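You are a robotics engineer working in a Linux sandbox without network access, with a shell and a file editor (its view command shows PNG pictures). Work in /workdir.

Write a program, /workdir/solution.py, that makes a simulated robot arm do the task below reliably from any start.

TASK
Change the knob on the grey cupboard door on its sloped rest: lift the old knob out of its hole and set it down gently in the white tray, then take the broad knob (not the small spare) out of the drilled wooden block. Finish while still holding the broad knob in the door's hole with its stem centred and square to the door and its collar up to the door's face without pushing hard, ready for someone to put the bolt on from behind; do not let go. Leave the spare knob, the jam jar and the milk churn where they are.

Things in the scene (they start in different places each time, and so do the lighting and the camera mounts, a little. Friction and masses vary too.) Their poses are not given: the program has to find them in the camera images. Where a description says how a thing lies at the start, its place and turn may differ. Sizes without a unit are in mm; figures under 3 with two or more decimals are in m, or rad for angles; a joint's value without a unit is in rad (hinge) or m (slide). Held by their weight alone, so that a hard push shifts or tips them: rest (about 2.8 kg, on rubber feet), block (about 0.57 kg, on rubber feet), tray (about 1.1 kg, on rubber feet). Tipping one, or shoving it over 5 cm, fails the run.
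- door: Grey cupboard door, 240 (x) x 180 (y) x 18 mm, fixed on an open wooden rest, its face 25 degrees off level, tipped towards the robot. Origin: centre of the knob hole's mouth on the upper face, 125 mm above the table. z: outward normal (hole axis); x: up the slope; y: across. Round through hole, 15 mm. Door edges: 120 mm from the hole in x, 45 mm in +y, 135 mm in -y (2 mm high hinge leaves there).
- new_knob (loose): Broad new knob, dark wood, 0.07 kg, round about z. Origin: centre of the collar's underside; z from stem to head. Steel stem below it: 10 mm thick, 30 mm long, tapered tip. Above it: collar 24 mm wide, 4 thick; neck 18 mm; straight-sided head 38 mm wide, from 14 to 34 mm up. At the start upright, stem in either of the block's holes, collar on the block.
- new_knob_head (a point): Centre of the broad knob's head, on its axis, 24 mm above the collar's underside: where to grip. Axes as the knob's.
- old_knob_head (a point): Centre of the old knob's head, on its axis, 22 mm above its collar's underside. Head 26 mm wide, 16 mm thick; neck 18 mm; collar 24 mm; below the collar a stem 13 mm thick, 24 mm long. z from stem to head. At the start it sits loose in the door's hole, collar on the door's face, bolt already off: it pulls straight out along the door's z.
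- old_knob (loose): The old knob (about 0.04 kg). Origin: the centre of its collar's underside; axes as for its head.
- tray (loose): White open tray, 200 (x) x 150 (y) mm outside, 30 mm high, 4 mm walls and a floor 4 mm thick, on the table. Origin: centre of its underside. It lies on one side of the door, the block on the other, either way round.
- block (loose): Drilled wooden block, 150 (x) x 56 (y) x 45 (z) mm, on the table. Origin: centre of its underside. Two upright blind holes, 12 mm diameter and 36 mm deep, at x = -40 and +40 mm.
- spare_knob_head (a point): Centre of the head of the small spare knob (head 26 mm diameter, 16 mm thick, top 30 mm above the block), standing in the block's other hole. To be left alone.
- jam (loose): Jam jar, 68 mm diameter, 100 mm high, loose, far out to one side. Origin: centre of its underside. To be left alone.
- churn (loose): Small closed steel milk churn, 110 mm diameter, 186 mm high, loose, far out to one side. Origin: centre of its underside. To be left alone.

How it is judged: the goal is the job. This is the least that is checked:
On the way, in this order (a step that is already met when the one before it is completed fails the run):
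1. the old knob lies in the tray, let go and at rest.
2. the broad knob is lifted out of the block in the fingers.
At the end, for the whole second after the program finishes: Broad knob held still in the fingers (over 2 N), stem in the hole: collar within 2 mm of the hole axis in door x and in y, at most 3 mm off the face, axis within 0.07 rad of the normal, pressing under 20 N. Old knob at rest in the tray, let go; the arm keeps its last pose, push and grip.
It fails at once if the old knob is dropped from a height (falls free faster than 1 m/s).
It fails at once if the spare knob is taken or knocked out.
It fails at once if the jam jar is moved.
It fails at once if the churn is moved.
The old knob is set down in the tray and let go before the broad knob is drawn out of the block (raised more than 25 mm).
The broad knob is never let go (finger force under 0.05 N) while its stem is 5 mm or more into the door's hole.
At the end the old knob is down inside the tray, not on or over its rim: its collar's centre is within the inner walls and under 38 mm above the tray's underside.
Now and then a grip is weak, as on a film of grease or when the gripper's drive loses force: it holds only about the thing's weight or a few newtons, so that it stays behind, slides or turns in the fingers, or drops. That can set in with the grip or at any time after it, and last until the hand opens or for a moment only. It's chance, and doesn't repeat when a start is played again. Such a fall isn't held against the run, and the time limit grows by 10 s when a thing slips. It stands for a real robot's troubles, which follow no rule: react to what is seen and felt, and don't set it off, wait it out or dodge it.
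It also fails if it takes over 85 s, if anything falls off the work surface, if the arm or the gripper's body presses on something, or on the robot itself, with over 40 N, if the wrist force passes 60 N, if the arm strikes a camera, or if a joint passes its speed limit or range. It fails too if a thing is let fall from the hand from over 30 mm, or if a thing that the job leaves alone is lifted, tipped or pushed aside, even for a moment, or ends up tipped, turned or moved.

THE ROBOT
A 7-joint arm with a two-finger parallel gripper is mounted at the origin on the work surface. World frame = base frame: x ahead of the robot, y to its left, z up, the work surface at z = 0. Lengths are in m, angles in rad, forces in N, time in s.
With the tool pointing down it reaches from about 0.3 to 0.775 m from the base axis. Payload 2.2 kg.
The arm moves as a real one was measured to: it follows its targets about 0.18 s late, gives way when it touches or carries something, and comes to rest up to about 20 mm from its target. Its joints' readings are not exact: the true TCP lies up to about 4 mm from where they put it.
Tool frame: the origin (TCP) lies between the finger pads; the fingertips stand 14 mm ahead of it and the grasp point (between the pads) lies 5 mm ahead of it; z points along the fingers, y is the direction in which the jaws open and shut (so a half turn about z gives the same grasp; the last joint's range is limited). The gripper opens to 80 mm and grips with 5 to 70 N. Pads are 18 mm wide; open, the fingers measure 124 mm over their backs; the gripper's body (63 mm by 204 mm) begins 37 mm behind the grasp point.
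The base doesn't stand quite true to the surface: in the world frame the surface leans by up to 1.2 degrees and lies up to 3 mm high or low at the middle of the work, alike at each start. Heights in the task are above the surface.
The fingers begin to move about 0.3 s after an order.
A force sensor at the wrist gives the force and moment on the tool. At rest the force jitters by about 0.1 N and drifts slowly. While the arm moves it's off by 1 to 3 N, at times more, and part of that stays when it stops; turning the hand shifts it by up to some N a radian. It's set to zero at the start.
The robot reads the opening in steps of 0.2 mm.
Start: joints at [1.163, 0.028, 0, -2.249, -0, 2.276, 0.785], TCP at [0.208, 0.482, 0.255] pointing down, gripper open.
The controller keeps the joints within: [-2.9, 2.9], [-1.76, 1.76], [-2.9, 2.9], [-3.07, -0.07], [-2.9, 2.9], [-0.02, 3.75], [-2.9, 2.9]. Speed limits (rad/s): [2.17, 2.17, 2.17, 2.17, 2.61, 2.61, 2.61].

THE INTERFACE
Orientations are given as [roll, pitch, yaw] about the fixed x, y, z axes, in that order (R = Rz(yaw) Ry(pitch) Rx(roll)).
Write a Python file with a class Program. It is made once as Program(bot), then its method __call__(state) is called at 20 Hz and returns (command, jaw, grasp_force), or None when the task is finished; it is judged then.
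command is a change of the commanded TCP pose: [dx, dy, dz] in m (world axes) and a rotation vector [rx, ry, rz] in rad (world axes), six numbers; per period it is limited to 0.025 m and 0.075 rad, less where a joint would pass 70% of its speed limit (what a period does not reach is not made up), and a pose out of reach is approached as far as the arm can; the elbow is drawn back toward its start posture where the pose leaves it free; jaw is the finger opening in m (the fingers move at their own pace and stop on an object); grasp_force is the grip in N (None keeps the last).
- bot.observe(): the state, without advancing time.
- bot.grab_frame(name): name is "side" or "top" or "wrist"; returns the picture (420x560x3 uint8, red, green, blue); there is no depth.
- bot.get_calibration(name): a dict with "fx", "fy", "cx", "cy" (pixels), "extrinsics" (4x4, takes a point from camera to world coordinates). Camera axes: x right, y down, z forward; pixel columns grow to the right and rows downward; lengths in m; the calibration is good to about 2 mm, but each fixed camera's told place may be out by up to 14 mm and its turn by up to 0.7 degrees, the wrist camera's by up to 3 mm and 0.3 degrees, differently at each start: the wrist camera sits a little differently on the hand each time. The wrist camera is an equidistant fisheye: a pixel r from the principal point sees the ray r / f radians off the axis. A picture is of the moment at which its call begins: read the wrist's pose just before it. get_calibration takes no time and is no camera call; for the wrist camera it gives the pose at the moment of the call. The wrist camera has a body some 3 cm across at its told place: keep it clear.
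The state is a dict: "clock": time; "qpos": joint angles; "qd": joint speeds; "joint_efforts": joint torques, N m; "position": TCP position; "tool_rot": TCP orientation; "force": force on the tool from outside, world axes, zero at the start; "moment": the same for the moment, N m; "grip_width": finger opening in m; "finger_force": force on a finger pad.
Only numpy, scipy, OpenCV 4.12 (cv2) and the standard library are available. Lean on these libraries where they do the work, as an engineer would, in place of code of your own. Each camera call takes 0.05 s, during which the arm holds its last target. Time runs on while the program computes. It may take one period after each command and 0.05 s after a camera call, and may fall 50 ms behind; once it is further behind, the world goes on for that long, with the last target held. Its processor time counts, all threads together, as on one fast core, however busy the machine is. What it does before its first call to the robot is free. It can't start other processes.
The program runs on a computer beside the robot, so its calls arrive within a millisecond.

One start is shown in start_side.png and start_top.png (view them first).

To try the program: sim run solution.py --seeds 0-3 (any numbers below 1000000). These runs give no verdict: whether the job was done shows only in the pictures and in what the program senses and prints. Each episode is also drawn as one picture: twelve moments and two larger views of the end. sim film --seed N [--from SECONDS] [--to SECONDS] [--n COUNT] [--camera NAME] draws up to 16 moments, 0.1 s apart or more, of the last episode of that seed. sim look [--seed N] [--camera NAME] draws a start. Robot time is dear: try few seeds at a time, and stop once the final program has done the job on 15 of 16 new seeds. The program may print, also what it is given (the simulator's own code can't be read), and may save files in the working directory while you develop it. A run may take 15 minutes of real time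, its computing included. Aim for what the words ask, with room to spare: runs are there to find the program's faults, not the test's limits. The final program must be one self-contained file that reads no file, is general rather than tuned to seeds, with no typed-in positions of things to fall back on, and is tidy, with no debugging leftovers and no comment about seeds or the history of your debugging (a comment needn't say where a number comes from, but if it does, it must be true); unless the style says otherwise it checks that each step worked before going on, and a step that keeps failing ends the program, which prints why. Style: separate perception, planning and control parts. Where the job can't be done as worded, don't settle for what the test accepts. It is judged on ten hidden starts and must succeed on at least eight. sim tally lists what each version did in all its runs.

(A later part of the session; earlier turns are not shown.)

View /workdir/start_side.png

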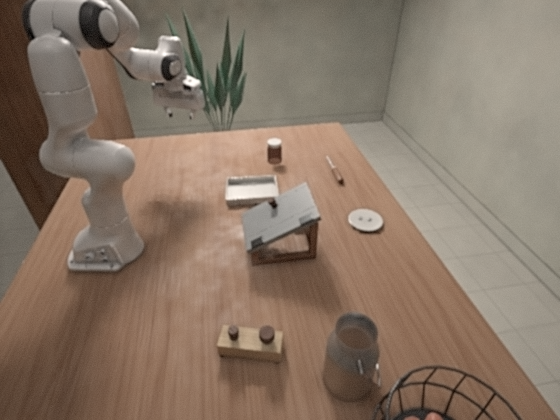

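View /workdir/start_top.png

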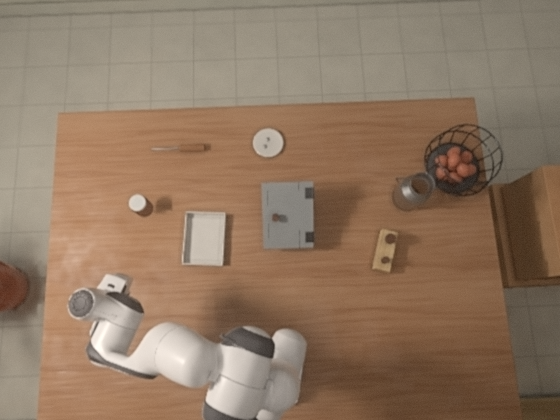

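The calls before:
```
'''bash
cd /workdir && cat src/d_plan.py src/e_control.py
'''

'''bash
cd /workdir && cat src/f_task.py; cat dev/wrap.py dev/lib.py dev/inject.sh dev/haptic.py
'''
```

```text
# ======================================================================================
# PLANNING
# ======================================================================================

# Turns of the hand about the door's normal, best first. With the jaws opening up and down the slope
# the knob's weight can't turn it between them, and the camera sees three edges of the door.
DOOR_TURNS = np.radians([90, 60, 35])
SLANT = 0.3      # a slanted grip has the stem this far off the tool's axis, towards the camera


def box_distance(points, low, high):
    return norm(np.maximum(np.maximum(np.array(low) - points, points - np.array(high)), 0), axis=-1)


def post_distance(points, pose, radius, height):
    sideways = norm(points[..., :2] - pose[:2, 3], axis=-1) - radius
    return np.hypot(np.maximum(sideways, 0), np.maximum(points[..., 2] - pose[2, 3] - height, 0))


def hand_at(point, yaw, lean=0.0):
    """The tool pose with its grasp point at the point, pointing down but leaning towards its yaw."""
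    return frame(point, (0, 0, yaw)) @ about_y(-lean) @ FLIP @ along_z(-GRASP_Z)


def held_as(knob, slant):
    """A knob's pose in the tool frame, with its head between the pads."""
    return along_z(GRASP_Z) @ about_y(slant) @ FLIP @ along_z(-knob.head_z)


def slant_of(in_hand):
    return np.arctan2(-in_hand[0, 2], -in_hand[2, 2])


def stem_lean(pose):
    """The angle of a knob's stem from straight down, and the compass direction it points in."""
    return angle_between(pose[:3, 2], UP), np.arctan2(-pose[1, 2], -pose[0, 2])


class Planner:
    """Knows where things stand and how much room the hand has among them."""

    LEAST, AMPLE, TRAVEL_ROOM = 0.005, 0.022, 0.030
    CAMERA_RADIUS, WRIST_RADIUS, NIMBLE = 0.02, 0.07, 0.06

    def __init__(self, scene, camera_position, start_joints):
        self.scene, self.camera_position, self.start_joints = scene, camera_position, start_joints

    def obstacle_distance(self, points):
        """How far each point is from an obstacle; gaps to the low things count threefold."""
        scene, door = self.scene, self.scene["door"]
        footprint = apply(inv(frame(door[:3, 3], (0, 0, heading(door)))), points)[..., :2]
        beside = box_distance(footprint, (-0.112, DOOR_Y[0] - 0.005), (0.120, DOOR_Y[1]))
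        above = np.maximum((points - door[:3, 3]) @ door[:3, 2], 0)
        in_tray = np.abs(apply(inv(scene["tray"]), points))
        to_rim = np.abs((in_tray[..., :2] - TRAY_HALF).max(-1) + 0.002) - 0.002
        low = [points[..., 2] - table_height(scene),
               np.hypot(np.maximum(to_rim, 0), np.maximum(in_tray[..., 2] - TRAY_HEIGHT, 0)),
               box_distance(np.abs(apply(inv(scene["block"]), points)), (0, 0, 0), (*BLOCK_HALF, BLOCK_HEIGHT))]
        tall = [np.hypot(beside, 2 * above),
                post_distance(points, scene["churn"], CHURN_RADIUS + 0.008, CHURN_HEIGHT + 0.004),
                post_distance(points, scene["jar"], JAR_RADIUS + 0.008, JAR_HEIGHT + 0.004)]
        if "spare" in scene:
            tall.append(post_distance(points, scene["spare"], SPARE_RADIUS, SPARE_HEIGHT))
        return np.minimum(3 * np.min(low, axis=0), np.min(tall, axis=0))

    def clearance(self, poses, width, load=()):
        """The least gap between obstacles and the hand, with its camera and load, over poses."""
        points = [np.stack(np.meshgrid(*[np.linspace(a, b, int((b - a) / 0.025) + 2)
                                         for a, b in zip(low, high)]), -1).reshape(-1, 3)
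                  for low, high in hand_boxes(width)]
        ball = self.camera_position + self.CAMERA_RADIUS * unit(np.mgrid[-1:2, -1:2, -1:2].T.reshape(-1, 3))
        points = np.concatenate(points + [ball, np.reshape(load, (-1, 3))])
        return self.obstacle_distance(np.array([apply(pose, points) for pose in poses])).min()

    def dexterity(self, pose):
        """How far from singular the arm is at the pose; 0 if it can't get there with room to spare."""
        joints = self.start_joints.copy()
        joints[0] = np.arctan2(pose[1, 3], pose[0, 3])
        joints[6] -= heading(pose) - joints[0]
        for _ in range(40):
            links, tool, jacobian = kinematics(joints)
            error, inverse = difference(pose, tool), np.linalg.pinv(jacobian, 0.005)
            pull = (self.start_joints - joints) * [0, 1, 1, 1, 1, 1, 0]
            step = inverse @ error + 0.15 * (pull - inverse @ jacobian @ pull)
            joints += step / max(1, np.abs(step).max() / 0.25)
        wrist = links[5:, :3, 3]
        reached = (norm(error) < 0.004 and np.minimum(joints - JOINT_LOW, JOINT_HIGH - joints).min() > 0.15
                   and norm(wrist[:, :2], axis=1).min() > 0.22
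                   and self.obstacle_distance(wrist).min() > self.WRIST_RADIUS + self.AMPLE)
        return np.linalg.svd(jacobian)[1][-1] if reached else 0.0

    def door_hold(self, holds):
        """Of the ways to hold a knob, the first, with a turn, that keeps the arm nimble at the door."""
        best = (-1.0, holds[0], about_z(DOOR_TURNS[0]))
        for in_hand in holds:
            for turn in DOOR_TURNS:
                poses = [self.scene["door"] @ frame((0, 0, z), (0, 0, turn)) @ inv(in_hand) for z in (0, 0.04)]
                dexterity = min(self.NIMBLE, *[self.dexterity(pose) for pose in poses])
                if dexterity > best[0]:
                    best = (dexterity, in_hand, about_z(turn))
                if dexterity == self.NIMBLE:
                    return best[1:]
        return best[1:]

    def choose(self, candidates, width):
        """Of (tool pose, cost) pairs, the pose that best trades room on the way in against cost."""
        ranked = []
        for pose, cost in candidates:
            room = self.clearance([shifted(pose, UP * z) for z in (0, 0.04)], width)
            if room > self.LEAST:
                ranked.append((cost - min(room, self.AMPLE), pose))
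        ranked.sort(key=lambda entry: entry[0])
        return next((pose for _, pose in ranked[:12] if self.dexterity(pose) > 0.02), None)

    def upright_grasp(self, point, width, slant=0.0):
        """A grasp from above with any turn, and with the given slant unless room is short."""
        return self.choose([(hand_at(point, yaw, -other), 0.004 * abs(yaw - 0.6) + 0.035 * abs(other - slant))
                            for yaw in np.radians(np.arange(-165, 166, 15))
                            for other in (0, SLANT, -SLANT)], width)

    def fitting_grasp(self, knob, pose, width):
        """A grasp of a fallen knob that leaves its stem pointing far enough ahead to be fitted."""
        lean, yaw = stem_lean(pose)
        if lean > 1.75:
            return None
        return self.choose([(hand_at(head_of(knob, pose), yaw, lean - left), 0.01 * left)
                            for left in (0.4, 0.55, 0.7) if lean - left < 0.95], width)

    def any_grasp(self, knob, pose, width):
        """Any grasp of a fallen knob: across its head if it lies, by its stem if that points up."""
        lean, yaw = stem_lean(pose)
        if lean > 2.4:
            return self.upright_grasp(apply(pose, -0.5 * knob.stem * UP), width)
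        point = head_of(knob, pose) + UP * 0.002
        return self.choose([(hand_at(point, yaw + flip, tilt), 0.015 * abs(tilt) + 0.001 * flip)
                            for flip in (0, np.pi) for tilt in (0, 0.3, -0.3, 0.6, -0.6)], width)

    def laying_place(self, knob, in_hand, width):
        """Where to lay a badly held knob on the table so that it can be gripped for fitting."""
        load, candidates = apply(in_hand, rim_points(knob)), []
        turn = inv(FLIP) @ in_hand
        leans = [lean for lean in (0, 0.3, -0.3, 0.6, 0.95)
                 if 1.0 < stem_lean(about_y(-lean) @ turn)[0] < 2.25]
        spots = np.array([(x, y, table_height(self.scene) + 0.02)
                          for x in np.arange(0.34, 0.6, 0.05) for y in np.arange(-0.36, 0.37, 0.06)])
        room = np.minimum(*[self.obstacle_distance(spots + UP * z) for z in (0.05, 0.1)])
        free = [spot for spot in spots[np.argsort(-np.minimum(room, 0.2))] if norm(spot[:2]) > 0.4
                and not any(over(self.scene[name], half, spot, 0.06)
                            for name, half in (("tray", TRAY_HALF), ("block", BLOCK_HALF)))]
        for spot in free[:10]:
            for yaw in np.radians([90, 60, 120, -60, -90, 30, -30, 150]) if leans else ():
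                pose = hand_at(spot, yaw, leans[0])
                pose = shifted(pose, UP * (spot[2] - 0.02 - apply(pose, load)[:, 2].min()))
                laid = frame(spot, (0, 0, stem_lean(pose @ in_hand)[1])) @ about_y(-1.4) @ along_z(-knob.head_z)
                if self.fitting_grasp(knob, laid, width) is not None:
                    if self.choose([(pose, 0)], width) is not None:
                        return pose
        return None

    def tray_place(self, knob, in_hand, width):
        """A tool pose at which a held knob, upright if it can be, just touches the middle of the tray."""
        slant = slant_of(in_hand)
        lean = -slant if abs(slant) < 0.5 else 0.0
        lowest = apply(hand_at((0, 0, 0), 0, lean) @ in_hand, rim_points(knob))[:, 2].min()
        height = TRAY_FLOOR + max(-lowest, TIP_Z - GRASP_Z + 0.003)
        spots = [(0, 0), (0.03, 0), (-0.03, 0), (-0.03, 0.02), (-0.03, -0.02), (0, 0.02), (0, -0.02)]
        return self.choose([(hand_at(apply(self.scene["tray"], (*spot, height)), yaw, lean),
                             0.004 * abs(yaw - 0.6) + 0.2 * norm(spot))
                            for spot in spots for yaw in np.radians(np.arange(-90, 136, 22.5))], width)

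    def route(self, start, goal, width, load=()):
        """Waypoints from start to goal: up as far as needed, across, and down."""
        middle = displaced(start, difference(goal, start) / 2)
        long_way = abs(heading(goal) - heading(start)) > np.pi       # the short way passes a joint's stop
        if long_way:
            middle = displaced(middle, np.r_[0, 0, 0, 0, 0, np.pi])
        middle[:2, 3] *= max(1, 0.36 / norm(middle[:2, 3]))
        for height in np.arange(min(start[2, 3], goal[2, 3]), 0.4, 0.015):
            ends = [shifted(pose, UP * max(height - pose[2, 3], 0)) for pose in (start, goal)]
            across = [ends[0], shifted(middle, UP * ((ends[0][2, 3] + ends[1][2, 3]) / 2 - middle[2, 3])), ends[1]]
            samples = [displaced(a, difference(b, a) * share) for a, b in zip(across, across[1:])
                       for share in np.linspace(0, 1, 6)]
            if self.clearance(samples, width, load) > self.TRAVEL_ROOM:
                break
        return (across if long_way or norm(middle[:2, 3]) < 0.361 else ends) + [goal]


# ======================================================================================
# CONTROL
# ======================================================================================

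# An approximate model of the arm: its links' masses and centres, and the springs, dampers and
# joint friction through which it follows its target.
LINK_MASSES = (4.6, 0.6, 3.0, 3.3, 1.15, 1.55, 1.5)
LINK_CENTRES = ((0, 0, -0.05), (0, -0.03, 0), (0.028, 0.039, -0.067), (-0.053, 0.104, 0.027),
                (-0.012, 0.041, -0.038), (0.06, -0.014, -0.01), (0, 0, 0.12))
JOINT_STIFFNESS, TOOL_STIFFNESS = np.diag([58, 34, 110, 15, 39, 50, 8]), np.diag([360] * 3 + [10] * 3)
JOINT_DAMPING, TOOL_DAMPING = np.diag([5.2, 6, 8, 3.3, 3.4, 4.3, 0.7]), np.diag([30] * 3 + [1.2] * 3)
JOINT_FRICTION = np.array([0.75, 1.0, 1.15, 0.9, 0.9, 1.0, 0.36])


def mass_matrix(links):
    mass, axes = 0.03 * np.eye(7), np.zeros((7, 3))
    for i, (link, weight, centre) in enumerate(zip(links, LINK_MASSES, LINK_CENTRES)):
        axes[i] = link[:3, 2]
        motion = np.cross(axes, apply(link, centre) - links[:, :3, 3])
        mass += weight * (motion @ motion.T + 0.004 * axes @ axes.T)
    return mass


class Tracker:
    """Turns a reference pose into commands: feed-forward from the model, and PI on the error."""

    DELAY, SMOOTHING = 0.14, 0.08
    GAIN, INTEGRAL_GAIN, FRICTION_SHARE = 0.42, 2.3, 0.85
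    SLIDE_SPEED, SLIDE_ERROR, SLIDE_RATE, CALM_SPEED = 0.011, 0.008, 1.2, 0.07

    def __init__(self, pose, clock):
        self.commanded = self.halfway = self.smooth = self.expected = pose
        self.history = deque([(clock, pose)], maxlen=8)
        self.velocity, self.integral, self.slide = np.zeros(6), np.zeros(6), np.zeros(7)
        self.inverse = np.zeros((7, 6))

    def recall(self, time):
        """The smoothed reference as it was at an earlier time."""
        for (t0, p0), (t1, p1) in zip(self.history, list(self.history)[1:]):
            if time <= t1:
                return displaced(p0, difference(p1, p0) * np.clip((time - t0) / (t1 - t0), 0, 1))
        return self.history[-1][1]

    def command(self, reference, pose, state, frozen_axis=None):
        """The next change of target. Errors along frozen_axis (a contact) are left alone."""
        share = PERIOD / (PERIOD + self.SMOOTHING)
        self.halfway = displaced(self.halfway, difference(reference, self.halfway) * share)
        velocity = difference(self.halfway, self.smooth) * share / PERIOD
        acceleration, self.velocity = (velocity - self.velocity) / PERIOD, velocity
        self.smooth = displaced(self.smooth, velocity * PERIOD)
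        self.history.append((state["clock"] + 1e-6, self.smooth))
        self.expected = self.recall(state["clock"] - self.DELAY)
        error = difference(self.expected, pose)
        if frozen_axis is not None:
            error[:3] -= frozen_axis * (error[:3] @ frozen_axis)

        links, _, jacobian = kinematics(state["qpos"])
        self.inverse = inverse = jacobian.T @ inv(jacobian @ jacobian.T + 0.02 ** 2 * np.eye(6))
        elbow_drift = state["qd"] - inverse @ jacobian @ state["qd"]
        urge = (inverse @ velocity + elbow_drift) / self.SLIDE_SPEED + inverse @ error / self.SLIDE_ERROR
        self.slide = np.clip(self.slide + np.clip(urge, -self.SLIDE_RATE, self.SLIDE_RATE), -1, 1)
        torque = (mass_matrix(links) @ inverse @ acceleration
                  + (JOINT_DAMPING + jacobian.T @ TOOL_DAMPING @ jacobian) @ inverse @ velocity
                  + self.FRICTION_SHARE * JOINT_FRICTION * self.slide)
        lead = jacobian @ np.linalg.solve(JOINT_STIFFNESS + jacobian.T @ TOOL_STIFFNESS @ jacobian, torque)

        recent = difference(self.smooth, self.recall(state["clock"] - 0.25)) / 0.25
        calm = 1 / (1 + (norm(recent * [1, 1, 1, 0.2, 0.2, 0.2]) / self.CALM_SPEED) ** 2)
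        self.integral = np.clip(self.integral + self.INTEGRAL_GAIN * PERIOD * calm * error,
                                *np.outer((-1, 1), [0.022] * 3 + [0.08] * 3))
        target = displaced(self.smooth, lead + self.integral + self.GAIN * np.sqrt(calm) * error)

        change = difference(target, self.commanded)
        change /= max(1, norm(change[:3]) / 0.024, norm(change[3:]) / 0.07,
                      np.max(np.abs(inverse @ change) / (0.62 * JOINT_SPEEDS * PERIOD)))
        self.commanded = displaced(self.commanded, change)
        return change


class Arm:
    """Motions as generators: each yield lets one control period pass."""

    GRIP_FORCE, BUMP_FORCE, ACCELERATION = 40.0, 11.0, 1.0

    def __init__(self, state):
        self.forces = deque(maxlen=6)
        self.sense(state)
        self.reference, self.jaw, self.frozen_axis = self.pose, 0.08, None
        self.tracker = Tracker(self.pose, state["clock"])

    def sense(self, state):
        self.state, self.pose, self.clock = state, tool_pose(state), state["clock"]
        self.width, self.squeeze = state["grip_width"], state["finger_force"]
        self.forces.append(np.array(state["force"]))

    def output(self):
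        change = self.tracker.command(self.reference, self.pose, self.state, self.frozen_axis)
        return change, self.jaw, self.GRIP_FORCE

    def force(self, samples=2):
        return np.mean(list(self.forces)[-samples:], axis=0)

    def halt(self):
        """Make the hand's present position the reference."""
        self.reference = shifted(self.reference, self.pose[:3, 3] - self.reference[:3, 3])

    def wait(self, seconds):
        end = self.clock + seconds
        while self.clock < end - 0.01:
            yield

    def follow(self, waypoints, speed=0.35):
        """Run through the waypoints with rounded corners, stopping if the hand bumps into something."""
        start = previous = self.reference
        legs, end, last = [], 0.0, 0.0
        for waypoint in waypoints:
            change = difference(waypoint, previous)
            size = max(norm(change[:3]), 0.25 * norm(change[3:]))
            if size > 1e-4:
                duration = max(1.5 * size / speed, np.sqrt(6 * size / self.ACCELERATION), 0.15)
                begin = end - 0.35 * min(duration, last)
                legs.append((change, begin, duration))
                previous, end, last = waypoint, begin + duration, duration

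        def pose_at(time):
            pose = start
            for change, begin, duration in legs:
                u = np.clip((time - begin) / duration, 0, 1)
                pose = displaced(pose, change * u * u * (3 - 2 * u))
            return pose

        time, usual = 0.0, self.force(6)
        while time < end:
            joint_step = self.tracker.inverse @ difference(pose_at(time + PERIOD), self.reference)
            time += PERIOD / np.clip(np.max(np.abs(joint_step) / (0.42 * JOINT_SPEEDS * PERIOD)), 1, 4)
            self.reference = pose_at(time)
            yield
            push = self.force() - usual
            usual = usual + 0.04 * push
            if norm(push) > self.BUMP_FORCE:
                self.reference = shifted(self.pose, 0.005 * unit(push))
                raise Setback("the hand bumped into something")

    def settle(self, tolerance, timeout=1.3):
        """Wait until the hand rests on the reference, or for the timeout."""
        end, calm = self.clock + timeout, 0
        while self.clock < end and calm < 2:
            before = self.pose
            yield
            error = difference(self.reference, self.pose)
            if self.frozen_axis is not None:
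                error[:3] -= self.frozen_axis * (error[:3] @ self.frozen_axis)
            near = norm(error[:3]) < tolerance and norm(error[3:]) < 0.005 + 8 * tolerance
            still = norm(difference(self.pose, before)[:3]) < min(tolerance / 2, 0.0006)
            calm = calm + 1 if near and still else 0

    def move(self, goal, speed, tolerance):
        yield from self.follow([goal], speed)
        yield from self.settle(tolerance)

    def advance(self, direction, distance, speed, limit, zero=None):
        """Go straight until something pushes back with limit newtons; True if it did."""
        start, zero = self.reference, self.force(6) if zero is None else zero
        for step in range(1, int(distance / (speed * PERIOD)) + 9):
            self.reference = shifted(start, direction * min(step * speed * PERIOD, distance))
            yield
            push = self.force() - zero
            if -push @ direction > limit or norm(push) > limit + 5:
                self.reference = shifted(start, direction * (difference(self.pose, start)[:3] @ direction))
                return True
        return False

    def press(self, direction, force, zero):
        """Lean with the force on what the hand has just touched, giving it a few millimetres at most."""
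        self.frozen_axis, start, depth = direction, self.reference, 0.0
        for _ in range(24):
            shortfall = force + (self.force(3) - zero) @ direction
            depth = np.clip(depth + 0.00012 * np.clip(shortfall, -2, 2), -0.002, 0.005)
            self.reference = shifted(start, depth * direction)
            yield

    def close(self):
        self.jaw, end, steady = 0.0, self.clock + 2.0, 0
        yield from self.wait(0.4)
        while self.clock < end and steady < 3:
            before = self.width
            yield
            steady = steady + 1 if abs(self.width - before) < 0.0005 else 0

    def open(self, width):
        self.jaw, end = width, self.clock + 1.5
        while self.clock < end and self.width < width - 0.004:
            yield
```

```text
# ======================================================================================
# TASK
# ======================================================================================

class Job:
    """The knob change as one generator; a step raises Setback to be tried again, or Failure."""

    ATTEMPTS, FIRM_SQUEEZE, GOOD_FIT = 5, 8.0, 0.55

    def __init__(self, eyes, arm):
        self.eyes, self.arm = eyes, arm
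        self.scene = self.planner = self.door_turn = None
        self.held = self.in_hand = self.held_width = None      # the knob in the fingers
        self.seats = {}                 # per knob: (pose, on the door?) where it may still stand
        self.last_seen = {}             # per knob: where its head last was

    def run(self):
        if not any(self.eyes.calibrate() for _ in range(3)):
            raise Failure("the wrist camera can't make out the finger pads")
        self.scene = survey(self.eyes.fixed("top"))
        self.planner = Planner(self.scene, self.eyes.mount[:3, 3], np.array(self.arm.state["qpos"]))
        yield
        for step in (self.locate_door, self.remove_old_knob, self.locate_block, self.fit_broad_knob):
            yield from self.insist(step)

    def insist(self, step):
        for _ in range(self.ATTEMPTS):
            try:
                yield from self.watching_grip(step())
                return
            except Setback as setback:
                reason, self.arm.frozen_axis = setback, None
                self.note(f"{reason}; trying again")
        raise Failure(f"{step.__name__.replace('_', ' ')} keeps failing: {reason}")

    def note(self, text):
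        print(f"{self.arm.clock:.1f} s: {text}")

    # ---- Keeping track of what is held. ----

    def watching_grip(self, steps):
        """Run the steps, breaking off as soon as the fingers close on nothing."""
        for _ in steps:
            yield
            if self.held is not None:
                self.last_seen[self.held] = head_of(self.held, self.arm.pose @ self.in_hand)
                if self.arm.width < self.held_width - 0.006:
                    lost, self.held = self.held, None
                    self.arm.halt()
                    raise Setback(f"the {lost.name} slipped out of the fingers")

    def look_at_grip(self, view, on_door, stem_shows):
        """Update the held knob's pose in the hand; True if it has moved there, or can't be seen."""
        knob, before = self.held, self.in_hand
        fit = fit_held_knob(view, knob, before, on_door, stem_shows, 0.015 if stem_shows else 0.003)
        if fit.support < 0.65:
            wider = search_held_knob(view, knob, before, on_door, stem_shows)
            if wider.support > fit.support + 0.1:
                fit = wider
        self.debug('grip', hd(knob, fit.pose), fit.support)
        if fit.support < 0.45:
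            return True
        self.in_hand = fit.pose
        return (norm(head_of(knob, fit.pose) - head_of(knob, before)) > 0.0018
                or angle_between(fit.pose[:3, 2], before[:3, 2]) > 0.05)

    def grip_is_deep(self):
        return norm(head_of(self.held, self.in_hand) - GRASP_Z * UP) < 0.009

    def opening(self, knob):
        return 2 * knob.radius + 0.022

    def travel(self, goal, tolerance):
        load = () if self.held is None else apply(self.in_hand, rim_points(self.held))
        yield from self.arm.follow(self.planner.route(self.arm.reference, goal, self.arm.width, load))
        yield from self.arm.settle(tolerance)

    def release(self):
        knob, self.held = self.held, None
        yield from self.arm.open(self.opening(knob))

    # ---- Locating the door and the block. ----

    def locate_door(self):
        door = self.scene["door"]
        self.arm.jaw = self.opening(OLD)
        yield from self.travel(door @ frame((0.02, -0.07, 0.135), (0, 0.25, 0)) @ about_z(np.pi / 2) @ FLIP, 0.003)
        fit = find_door(self.eyes.wrist(), door)
        self.debug('door', fit.support, difference(fit.pose, door) * 1e3)
        if fit.support < self.GOOD_FIT:
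            raise Setback("the door's outline is unclear")
        top_camera_error = (fit.pose[:3, 3] - door[:3, 3]) * (1, 1, 0)
        self.scene.update({name: shifted(pose, top_camera_error) for name, pose in self.scene.items()})
        self.scene["door"] = fit.pose
        self.seats[OLD] = [(fit.pose, True)]
        self.last_seen[OLD] = fit.pose[:3, 3]

    def locate_block(self):
        block = self.scene["block"]
        self.arm.jaw = self.opening(BROAD)
        yield from self.travel(block @ frame((-0.04, 0, 0.225)) @ FLIP, 0.003)
        view = self.eyes.wrist()
        fit = find_block(view, block)
        self.debug('block', fit.support, difference(fit.pose, block) * 1e3)
        seats = block_seats(view, fit.pose) if fit.support > self.GOOD_FIT else None
        if seats is None:
            raise Setback("the block and its knobs are unclear")
        neighbour = min(("jar", "churn"), key=lambda name: norm(self.scene[name][:3, 3] - block[:3, 3]))
        self.scene[neighbour] = shifted(self.scene[neighbour], (fit.pose[:3, 3] - block[:3, 3]) * (1, 1, 0))
        self.scene.update(block=fit.pose, spare=seats[1])
        self.seats[BROAD] = [(seats[0], False)]
        self.last_seen[BROAD] = seats[0][:3, 3]

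    # ---- Picking a knob up. ----

    def pick(self, knob):
        """Take the knob from its seat if it is there, else from wherever it has fallen."""
        yield from self.arm.open(self.opening(knob))
        for seat, on_door in self.seats[knob]:
            if norm(seat[:3, 3] - self.last_seen[knob]) < 0.11:
                if (yield from self.pick_seated(knob, seat, on_door)):
                    return
        yield from self.pick_fallen(knob)

    def pick_seated(self, knob, seat, on_door):
        """Draw the knob out of a hole; False if it isn't in it."""
        arm, normal = self.arm, seat[:3, 2]
        in_hand, turn = self.planner.door_hold([held_as(knob, 0.0), held_as(knob, SLANT)])
        if on_door:
            grasp = seat @ turn @ inv(in_hand)
        else:
            grasp = self.planner.upright_grasp(head_of(knob, seat), self.opening(knob), slant_of(in_hand))
        if grasp is None:
            raise Failure(f"there is no room for the hand at the {knob.name}")
        above = shifted(grasp, 0.04 * normal)
        if norm(difference(above, arm.reference)) < 0.06:
            yield from arm.move(above, 0.15, 0.002)
        else:
            yield from self.travel(above, 0.002)
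        fit = fit_seated_knob(self.eyes.wrist(), knob, seat, on_door, 0.009)
        self.debug('seated', fit.support, difference(fit.pose, seat)[:3] * 1e3, heading(grasp), self.planner.clearance([grasp], self.opening(knob)))
        if fit.support < 0.45:
            return False
        pose = seat
        for _ in range(3):
            grasp, pose = shifted(grasp, fit.pose[:3, 3] - pose[:3, 3]), fit.pose
            yield from arm.move(grasp, 0.08, 0.0007)
            fit = fit_seated_knob(self.eyes.wrist(), knob, pose, on_door, 0.003)
            self.debug('at grasp', fit.support, (inv(arm.pose) @ fit.pose)[:3, 3] * 1e3)
            if abs((inv(arm.pose) @ fit.pose)[1, 3]) < 0.0009:
                break
        if not on_door:
            self.seats[knob][0] = (fit.pose, False)
        yield from self.grip(knob, fit.pose, 2 * knob.radius)
        self.look_at_grip(self.eyes.wrist(), on_door, stem_shows=False)
        for height in (0.010, knob.stem + 0.012):
            yield from arm.follow([shifted(grasp, height * normal)], 0.05)
            yield from arm.wait(0.15)
            in_hole = height < knob.stem
            weak = self.look_at_grip(self.eyes.wrist(), on_door, not in_hole) or arm.squeeze < self.FIRM_SQUEEZE
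            if weak and in_hole and not (on_door and knob is BROAD):
                yield from arm.advance(-normal, height, 0.03, 2.5)
                yield from self.release()
                raise Setback(f"the {knob.name} did not come up firmly with the hand")
        return True

    def grip(self, knob, pose, width):
        yield from self.arm.close()
        self.debug('gripped', self.arm.width, self.arm.squeeze)
        if abs(self.arm.width - width) > 0.004:
            yield from self.arm.open(self.opening(knob))
            raise Setback(f"the fingers missed the {knob.name}")
        seen = inv(self.arm.pose) @ pose
        self.in_hand = frame(seen[:3, 3] * (1, 0, 1), (0, slant_of(seen), 0)) @ FLIP
        self.held, self.held_width = knob, self.arm.width

    def search(self, knob):
        """Look down from a few places, nearest first, for a knob that has fallen."""
        others = [pose[:3, 3] + 0.022 * UP for pose in
                  (self.scene["block"] @ frame((x, 0, BLOCK_HEIGHT)) for x in (BLOCK_HOLE_X, -BLOCK_HOLE_X))]
        if knob is BROAD:
            others = [self.scene["spare"][:3, 3] + 0.022 * UP, self.last_seen[OLD]]
        door, last = self.scene["door"][:2, 3], self.last_seen[knob][:2]
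        places = [np.array(place) for place in ((0.36, door[1] - 0.04), (0.45, door[1] + 0.25),
                                                (0.45, door[1] - 0.32), (0.62, door[1] + 0.2),
                                                (0.62, door[1] - 0.28))]
        for place in sorted(places, key=lambda place: norm(place - last + (0.05, 0))):
            yield from self.travel(hand_at((*place, 0.29), np.arctan2(place[1], place[0]) / 2), 0.004)
            fit = find_loose_knob(self.eyes.wrist(), knob, self.scene, others)
            self.debug('search', fit.support, None if fit.pose is None else (fit.pose[:3, 3], stem_lean(fit.pose)))
            if fit.support > self.GOOD_FIT:
                return fit.pose
        raise Setback(f"the fallen {knob.name} is nowhere to be seen")

    def look_closer(self, knob, pose, guesses=None):
        view = self.eyes.wrist()
        surface = surface_seen(self.scene, view.eye, head_of(knob, pose))
        fit = fit_loose_knob(view, knob, guesses or resting_poses(knob, surface), surface, 0.01)
        self.debug('closer', fit.support, head_of(knob, fit.pose), stem_lean(fit.pose))
        if fit.support < 0.45:
            raise Setback(f"the fallen {knob.name} is not where it seemed")
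        self.last_seen[knob] = head_of(knob, fit.pose)
        return fit.pose

    def pick_fallen(self, knob, pose=None):
        arm, planner, width = self.arm, self.planner, self.opening(knob)
        if pose is None:
            pose = yield from self.search(knob)
        head = head_of(knob, pose)
        yaw = np.arctan2(head[1], head[0]) / 2
        look = hand_at(head + 0.1 * UP, yaw) @ frame((-0.04, 0, 0))
        while planner.clearance([look], width) < planner.AMPLE:
            look = shifted(look, 0.02 * UP)
        yield from self.travel(look, 0.003)
        pose = self.look_closer(knob, pose)
        if knob is OLD and self.lies_in_tray(pose):
            return
        lean = stem_lean(pose)[0]
        if lean < 0.6:
            grasp = fitting = planner.upright_grasp(head_of(knob, pose), width)
        else:
            fitting = planner.fitting_grasp(knob, pose, width) if knob is BROAD else None
            grasp = planner.any_grasp(knob, pose, width) if fitting is None else fitting
        if grasp is None:
            raise Failure(f"the fallen {knob.name} lies where the hand can't get at it")
        yield from self.travel(shifted(grasp, 0.045 * UP), 0.002)
        closer = self.look_closer(knob, pose, [pose])
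        grasp = shifted(grasp, (head_of(knob, closer) - head_of(knob, pose)) * (1, 1, 0))
        yield from arm.move(shifted(grasp, 0.008 * UP), 0.1, 0.001)
        if (yield from arm.advance(-UP, 0.008, 0.025, 3.0)):
            yield from arm.move(shifted(arm.reference, 0.002 * UP), 0.05, 0.001)
        yield from self.grip(knob, closer, 2 * (knob.steel[0][0] if lean > 2.4 else knob.radius))
        yield from arm.move(shifted(arm.reference, 0.04 * UP), 0.1, 0.003)
        self.look_at_grip(self.eyes.wrist(), on_door=False, stem_shows=True)
        if knob is BROAD and fitting is None:
            yield from self.lay_down_and_regrip()

    def set_down(self, place):
        """From above the place, lower the held knob until it touches, let go and draw back."""
        arm = self.arm
        yield from self.travel(shifted(place, 0.045 * UP), 0.01)
        yield from arm.move(shifted(place, 0.007 * UP), 0.12, 0.002)
        touched = yield from arm.advance(-UP, 0.016, 0.015, 2.0)
        self.debug('touch', touched, (arm.pose[2, 3] - place[2, 3]) * 1e3)
        pose = arm.pose @ self.in_hand
        yield from self.release()
        yield from arm.move(shifted(arm.reference, 0.07 * UP), 0.2, 0.004)
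        return pose

    def lay_down_and_regrip(self):
        knob = self.held
        place = self.planner.laying_place(knob, self.in_hand, self.opening(knob))
        if place is None:
            raise Failure(f"there is no free place to lay the {knob.name} for a better grip")
        pose = yield from self.set_down(place)
        yield from self.pick_fallen(knob, pose)

    # ---- The old knob. ----

    def lies_in_tray(self, pose):
        return (over(self.scene["tray"], TRAY_HALF, pose[:3, 3], -0.005)
                and pose[2, 3] - self.scene["tray"][2, 3] < 0.045)

    def remove_old_knob(self):
        if self.held is None:
            yield from self.pick(OLD)
        if self.held is not None:
            yield from self.put_in_tray()
        yield from self.check_at_rest_in_tray()

    def put_in_tray(self):
        def planned_place():
            place = self.planner.tray_place(OLD, self.in_hand, self.opening(OLD))
            if place is None:
                raise Failure("there is no room for the hand in the tray")
            return place

        place = planned_place()
        yield from self.travel(shifted(place, UP * (0.18 - place[2, 3])), 0.004)
        view = self.eyes.wrist()
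        fit = find_tray(view, self.scene["tray"])
        self.debug('tray', fit.support, difference(fit.pose, self.scene["tray"]) * 1e3)
        if fit.support < 0.45:
            raise Setback("the tray's outline is unclear")
        self.scene["tray"] = fit.pose
        self.look_at_grip(view, on_door=False, stem_shows=True)
        yield from self.set_down(planned_place())

    def check_at_rest_in_tray(self):
        """Watch the dark patch on the tray's floor until it stays put."""
        before, end = None, self.arm.clock + 6.0
        while self.arm.clock < end:
            place = knob_in_tray(self.eyes.wrist(), self.scene["tray"])
            self.debug('in tray', place)
            if place is None:
                raise Setback("the old knob is not to be seen in the tray")
            self.last_seen[OLD] = place
            if before is not None and norm(place - before) < 0.0012:
                return
            before = place
            yield from self.arm.wait(0.3)
        raise Setback("the old knob keeps rolling")

    # ---- The broad knob. ----

    def fit_broad_knob(self):
        if self.held is None:
            yield from self.pick(BROAD)
        _, self.door_turn = self.planner.door_hold([self.in_hand])
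        self.debug('door turn', heading(self.door_turn), slant_of(self.in_hand))
        for _ in range(2):
            if self.arm.squeeze < self.FIRM_SQUEEZE or not self.grip_is_deep():
                break
            if (yield from self.line_up()) and (yield from self.insert()):
                return
            yield from self.withdraw()
        yield from self.put_back()
        raise Setback("the grip on the broad knob was not to be trusted")

    def over_hole(self, height):
        """The tool pose that holds the knob square over the hole with its collar at that height."""
        return self.scene["door"] @ along_z(height) @ self.door_turn @ inv(self.in_hand)

    def collar_error(self):
        """The collar's position in the door's frame, and the knob's angle from the door's normal."""
        pose = inv(self.scene["door"]) @ self.arm.pose @ self.in_hand
        return pose[:3, 3], angle_between(pose[:3, 2], UP)

    def sight(self, stem_shows):
        """Measure door and knob in one picture; True if the knob has moved in the fingers."""
        view = self.eyes.wrist()
        moved = self.look_at_grip(view, True, stem_shows)
        fit = refit_door(view, self.scene["door"])
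        if fit.support < self.GOOD_FIT and stem_shows:
            fit = find_door(view, self.scene["door"])
        self.debug('door', fit.support, (inv(self.scene['door']) @ fit.pose)[:3, 3] * 1e3)
        if fit.support < 0.45:
            yield from self.withdraw()
            raise Setback("the door's outline is unclear")
        self.scene["door"] = fit.pose
        return moved or self.arm.squeeze < self.FIRM_SQUEEZE

    def line_up(self):
        """Bring the stem's tip just over the hole; False if the knob moves in the fingers."""
        if norm(difference(self.over_hole(0.06), self.arm.reference)) > 0.04:
            yield from self.travel(self.over_hole(0.07), 0.002)
            yield from self.sight(stem_shows=True)
        self.seats[BROAD][1:] = [(self.scene["door"], True)]
        yield from self.arm.move(self.over_hole(BROAD.stem + 0.011), 0.1, 0.001)
        if (yield from self.sight(stem_shows=True)):
            return False
        yield from self.arm.move(self.over_hole(BROAD.stem + 0.005), 0.05, 0.0007)
        return True

    def insert(self):
        """Put the stem in and the collar on the face; True if it is then centred, square and held."""
        arm, normal = self.arm, self.scene["door"][:3, 2]
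        if (yield from arm.advance(-normal, BROAD.stem + 0.001, 0.022, 4.0)) and self.collar_error()[0][2] > 0.006:
            self.note("the stem caught on the way in")
            return False
        for _ in range(3):
            if (yield from self.sight(stem_shows=False)):
                return False
            arm.frozen_axis = None
            yield from arm.move(self.over_hole(0.003), 0.05, 0.0004)
            zero = arm.force(4)
            touched = yield from arm.advance(-normal, 0.007, 0.01, 1.8, zero)
            yield from arm.press(-normal, 2.5, zero)
            yield from arm.settle(0.0005, 1.2)
            moved = yield from self.sight(stem_shows=False)
            (x, y, gap), tilt = self.collar_error()
            press = (arm.force(4) - zero) @ normal
            self.note(f"collar at x {x * 1e3:+.1f} mm, y {y * 1e3:+.1f} mm, {gap * 1e3:+.1f} mm off the face, "
                      f"{tilt:.3f} rad off square, pressing {press:.1f} N")
            if moved or not touched:
                return False
            if max(abs(x), abs(y)) < 0.0009 and abs(gap) < 0.002 and tilt < 0.03 and press < 12:
                return True
        return False

    def withdraw(self):
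        """Draw the stem straight out of the door's hole, if it is in."""
        self.arm.frozen_axis, (offset, _) = None, self.collar_error()
        rise = max(BROAD.stem + 0.012 - offset[2], 0)
        yield from self.arm.follow([shifted(self.arm.reference, rise * self.scene["door"][:3, 2])], 0.05)

    def put_back(self):
        """Stand the broad knob in its hole in the block again, to take a fresh grip."""
        arm, (seat, _) = self.arm, self.seats[BROAD][0]
        grasp = self.planner.upright_grasp(head_of(BROAD, seat), self.opening(BROAD), slant_of(self.in_hand))
        seat = frame(seat[:3, 3], (0, 0, heading(grasp)))
        if self.planner.choose([(seat @ inv(self.in_hand), 0)], self.opening(BROAD)) is None:
            yield from self.lay_down_and_regrip()
            return
        yield from self.travel(seat @ along_z(BROAD.stem + 0.02) @ inv(self.in_hand), 0.002)
        self.look_at_grip(self.eyes.wrist(), on_door=False, stem_shows=True)
        yield from arm.move(seat @ along_z(BROAD.stem + 0.005) @ inv(self.in_hand), 0.06, 0.0006)
        yield from arm.advance(-UP, BROAD.stem + 0.007, 0.025, 3.0)
        if (arm.pose @ self.in_hand)[2, 3] - seat[2, 3] > 0.012:
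            yield from arm.follow([shifted(arm.reference, 0.03 * UP)], 0.05)
            raise Setback("the broad knob would not go back into the block")
        yield from self.release()

    def debug(self, *a): pass


def hd(k,p): return None


class Program:
    def __init__(self, bot):
        self.eyes, self.arm = Eyes(bot), Arm(bot.observe())
        self.job = Job(self.eyes, self.arm)
        self.steps = self.job.run()

    def __call__(self, state):
        self.arm.sense(state)
        try:
            next(self.steps)
        except StopIteration:
            self.job.note("the broad knob is held in the door, ready for its bolt")
            return None
        except Failure as failure:
            self.job.note(f"stopped, because {failure}")
            return None
        return self.arm.output()

import pickle as _pk, time as _tm
np.set_printoptions(precision=2,suppress=True,linewidth=200)
class _Bot:
    def __init__(s,b): s.b=b; s.pics=[]
    def observe(s): return s.b.observe()
    def get_calibration(s,n): return s.b.get_calibration(n)
    def grab_frame(s,n):
        st=s.b.observe(); c=s.b.get_calibration(n); im=s.b.grab_frame(n); s.pics.append((n,st,c,im)); return im
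_P=Program
class Program(_P):
    def __init__(s,bot):
        s._b=_Bot(bot); s._log=[]; super().__init__(s._b); s._f=f'/workdir/data/run_{_tm.strftime("%H%M%S")}_{_tm.time_ns()%100000}.pkl'; print(s._f)
    def _save(s): _pk.dump(dict(log=s._log,pics=s._b.pics,mount=s.eyes.mount,scene=s.job.scene,hand=s.job.in_hand),open(s._f,'wb'))
    def __call__(s,st):
        try: r=super().__call__(st)
        except BaseException:
            s._save(); raise
        if r is None or (st['clock']>83 and len(s._log)%20==0): s._save()
        if r is not None: s._log.append((st,r[0],s.arm.reference,s.arm.tracker.expected,r[1]))
        return r

def hd(k,p):
    g=along_z(GRASP_Z+k.head_z)@FLIP
    return (difference(p@along_z(k.head_z),g@along_z(k.head_z))*1e3)[:5].round(1)
Job.debug=lambda s,*a: print('   %.1f'%s.arm.clock,*[round(float(x),3) if isinstance(x,(float,np.floating)) else x for x in a])
import pickle,glob,time,sys
exec(open('solution.py').read())
np.set_printoptions(precision=2,suppress=True,linewidth=200)
def load(i): return pickle.load(open(sorted(glob.glob('data/run_*'))[i] if isinstance(i,int) else i,'rb'))
def view(d,t):
    p=min((p for p in d['pics'] if p[0]=='wrist'),key=lambda p:abs(p[1]['clock']-t));T=tool_pose(p[1]);return View(p[3],p[2],T@d['mount'],T,p[1]['grip_width'])
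def draw(v,items=(),k=3,box=None,gain=1.3):
    im=cv2.resize(np.clip(v.rgb[...,::-1]*gain,0,255).astype(np.uint8),None,fx=k,fy=k,interpolation=cv2.INTER_CUBIC)
    for pose,e in items:
        if isinstance(e,list): e=np.concatenate([o.shape(apply(inv(pose),v.eye)) for o in e])
        for u in v.project(apply(pose,e[:,0])): cv2.circle(im,tuple(np.round((u+.5)*k-.5).astype(int).tolist()),1,(0,255,0),-1)
    return im if box is None else im[box[1]*k:box[3]*k,box[0]*k:box[2]*k]
def plot(d,t0=0,t1=99,f='mb.png'):
    L=[l for l in d['log'] if t0<=l[0]['clock']<=t1];t=np.array([l[0]['clock'] for l in L]);X=(t-t[0])/(t[-1]-t[0])*1900
    E=np.array([difference(tool_pose(l[0]),l[3]) for l in L]);Rm=np.array([l[2][:3,:3] for l in L])
    rows=[('err tool mm x10',np.einsum('nij,ni->nj',Rm,E[:,:3])*1e4),('rot mrad x4',E[:,3:]*4e3),('force x8',np.array([l[0]['force'] for l in L])*8),('z,width,squeeze',np.array([[l[0]['position'][2]*600-90,l[0]['grip_width']*1e3,l[0]['finger_force']*2] for l in L])),('qd x60',np.array([l[0]['qd'] for l in L])*60)]
    im=np.full((200*len(rows),1900,3),255,np.uint8)
    for i,(n,Y) in enumerate(rows):
        y0=i*200+100
        for dy in(-20,0,20): cv2.line(im,(0,y0+dy),(1900,y0+dy),(210,210,210))
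        cv2.putText(im,n,(5,y0-80),0,.5,0)
        for j in range(Y.shape[1]): cv2.polylines(im,[np.c_[X,y0-np.clip(Y[:,j],-99,99)].astype(np.int32)],False,[(0,0,255),(0,160,0),(255,0,0),(0,0,0),(200,0,200),(0,200,200),(200,200,0)][j])
    for s in range(int(t[0])+1,int(t[-1])+1): cv2.putText(im,str(s),(int((s-t[0])/(t[-1]-t[0])*1900),205),0,.4,0)
    cv2.imwrite(f,im)

def drawfit(v,pose,ols,k=4,box=None,gain=1.5):
    im=draw(v,[(pose,ols)],k,None,gain)
    for o in ols:
        _,pix,n=outline_in_picture(v,pose,o)
        if len(pix)==0: continue
        f,ok=find_edges(v,pix,n,3,o)
        for u in (pix+n*f[:,None])[ok]: cv2.circle(im,tuple(np.round((u+.5)*k-.5).astype(int).tolist()),1,(255,0,0),-1)
    return im if box is None else im[box[1]*k:box[3]*k,box[0]*k:box[2]*k]
def hd(k,p,g=None):
    if g is None: g=along_z(GRASP_Z+k.head_z)@FLIP
    return (difference(p@along_z(k.head_z),g@along_z(k.head_z))*1e3)[:5].round(1)
# usage: inject.sh name knob(OLD|BROAD) delay duration
cd /workdir; cat dev/logged.py > dev/inj_$1.py; cat >> dev/inj_$1.py <<F

_Q=Program
class Program(_Q):
    _t0=None
    def __call__(s,st):
        r=super().__call__(st)
        if r is None: return r
        if s._t0 is None and s.job.held is $2: s._t0=st['clock']+$3
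        if s._t0 is not None and s._t0<=st['clock']<s._t0+$4: return r[0],2*$2.radius+0.003,r[2]
        return r
F

_run=Job.run
def _probe(s):
    yield from _run(s)
    arm=s.arm;D=s.scene['door'];arm.frozen_axis=None;s.debug('mount',s.eyes.mount[:3,3]*1e3,(inv(tool_pose(s.eyes.bot.observe()))@s.eyes.bot.get_calibration('wrist')['extrinsics'])[:3,3]*1e3)
    base=s.over_hole(0.005);yield from arm.move(base,.03,.0005);res=[]
    for ax in(0,1):
        for sg in(1,-1):
            yield from arm.follow([base],.03);yield from arm.wait(.4)
            t=yield from arm.advance(D[:3,ax]*sg,.012,.008,2.0);p=(inv(D)@arm.pose@s.in_hand@along_z(-.015));res.append(p[ax,3]*1e3)
    s.debug('HAPTIC',np.array(res),'true axis at',np.array([res[0]+res[1],res[2]+res[3]])/2)
Job.run=_probe
```

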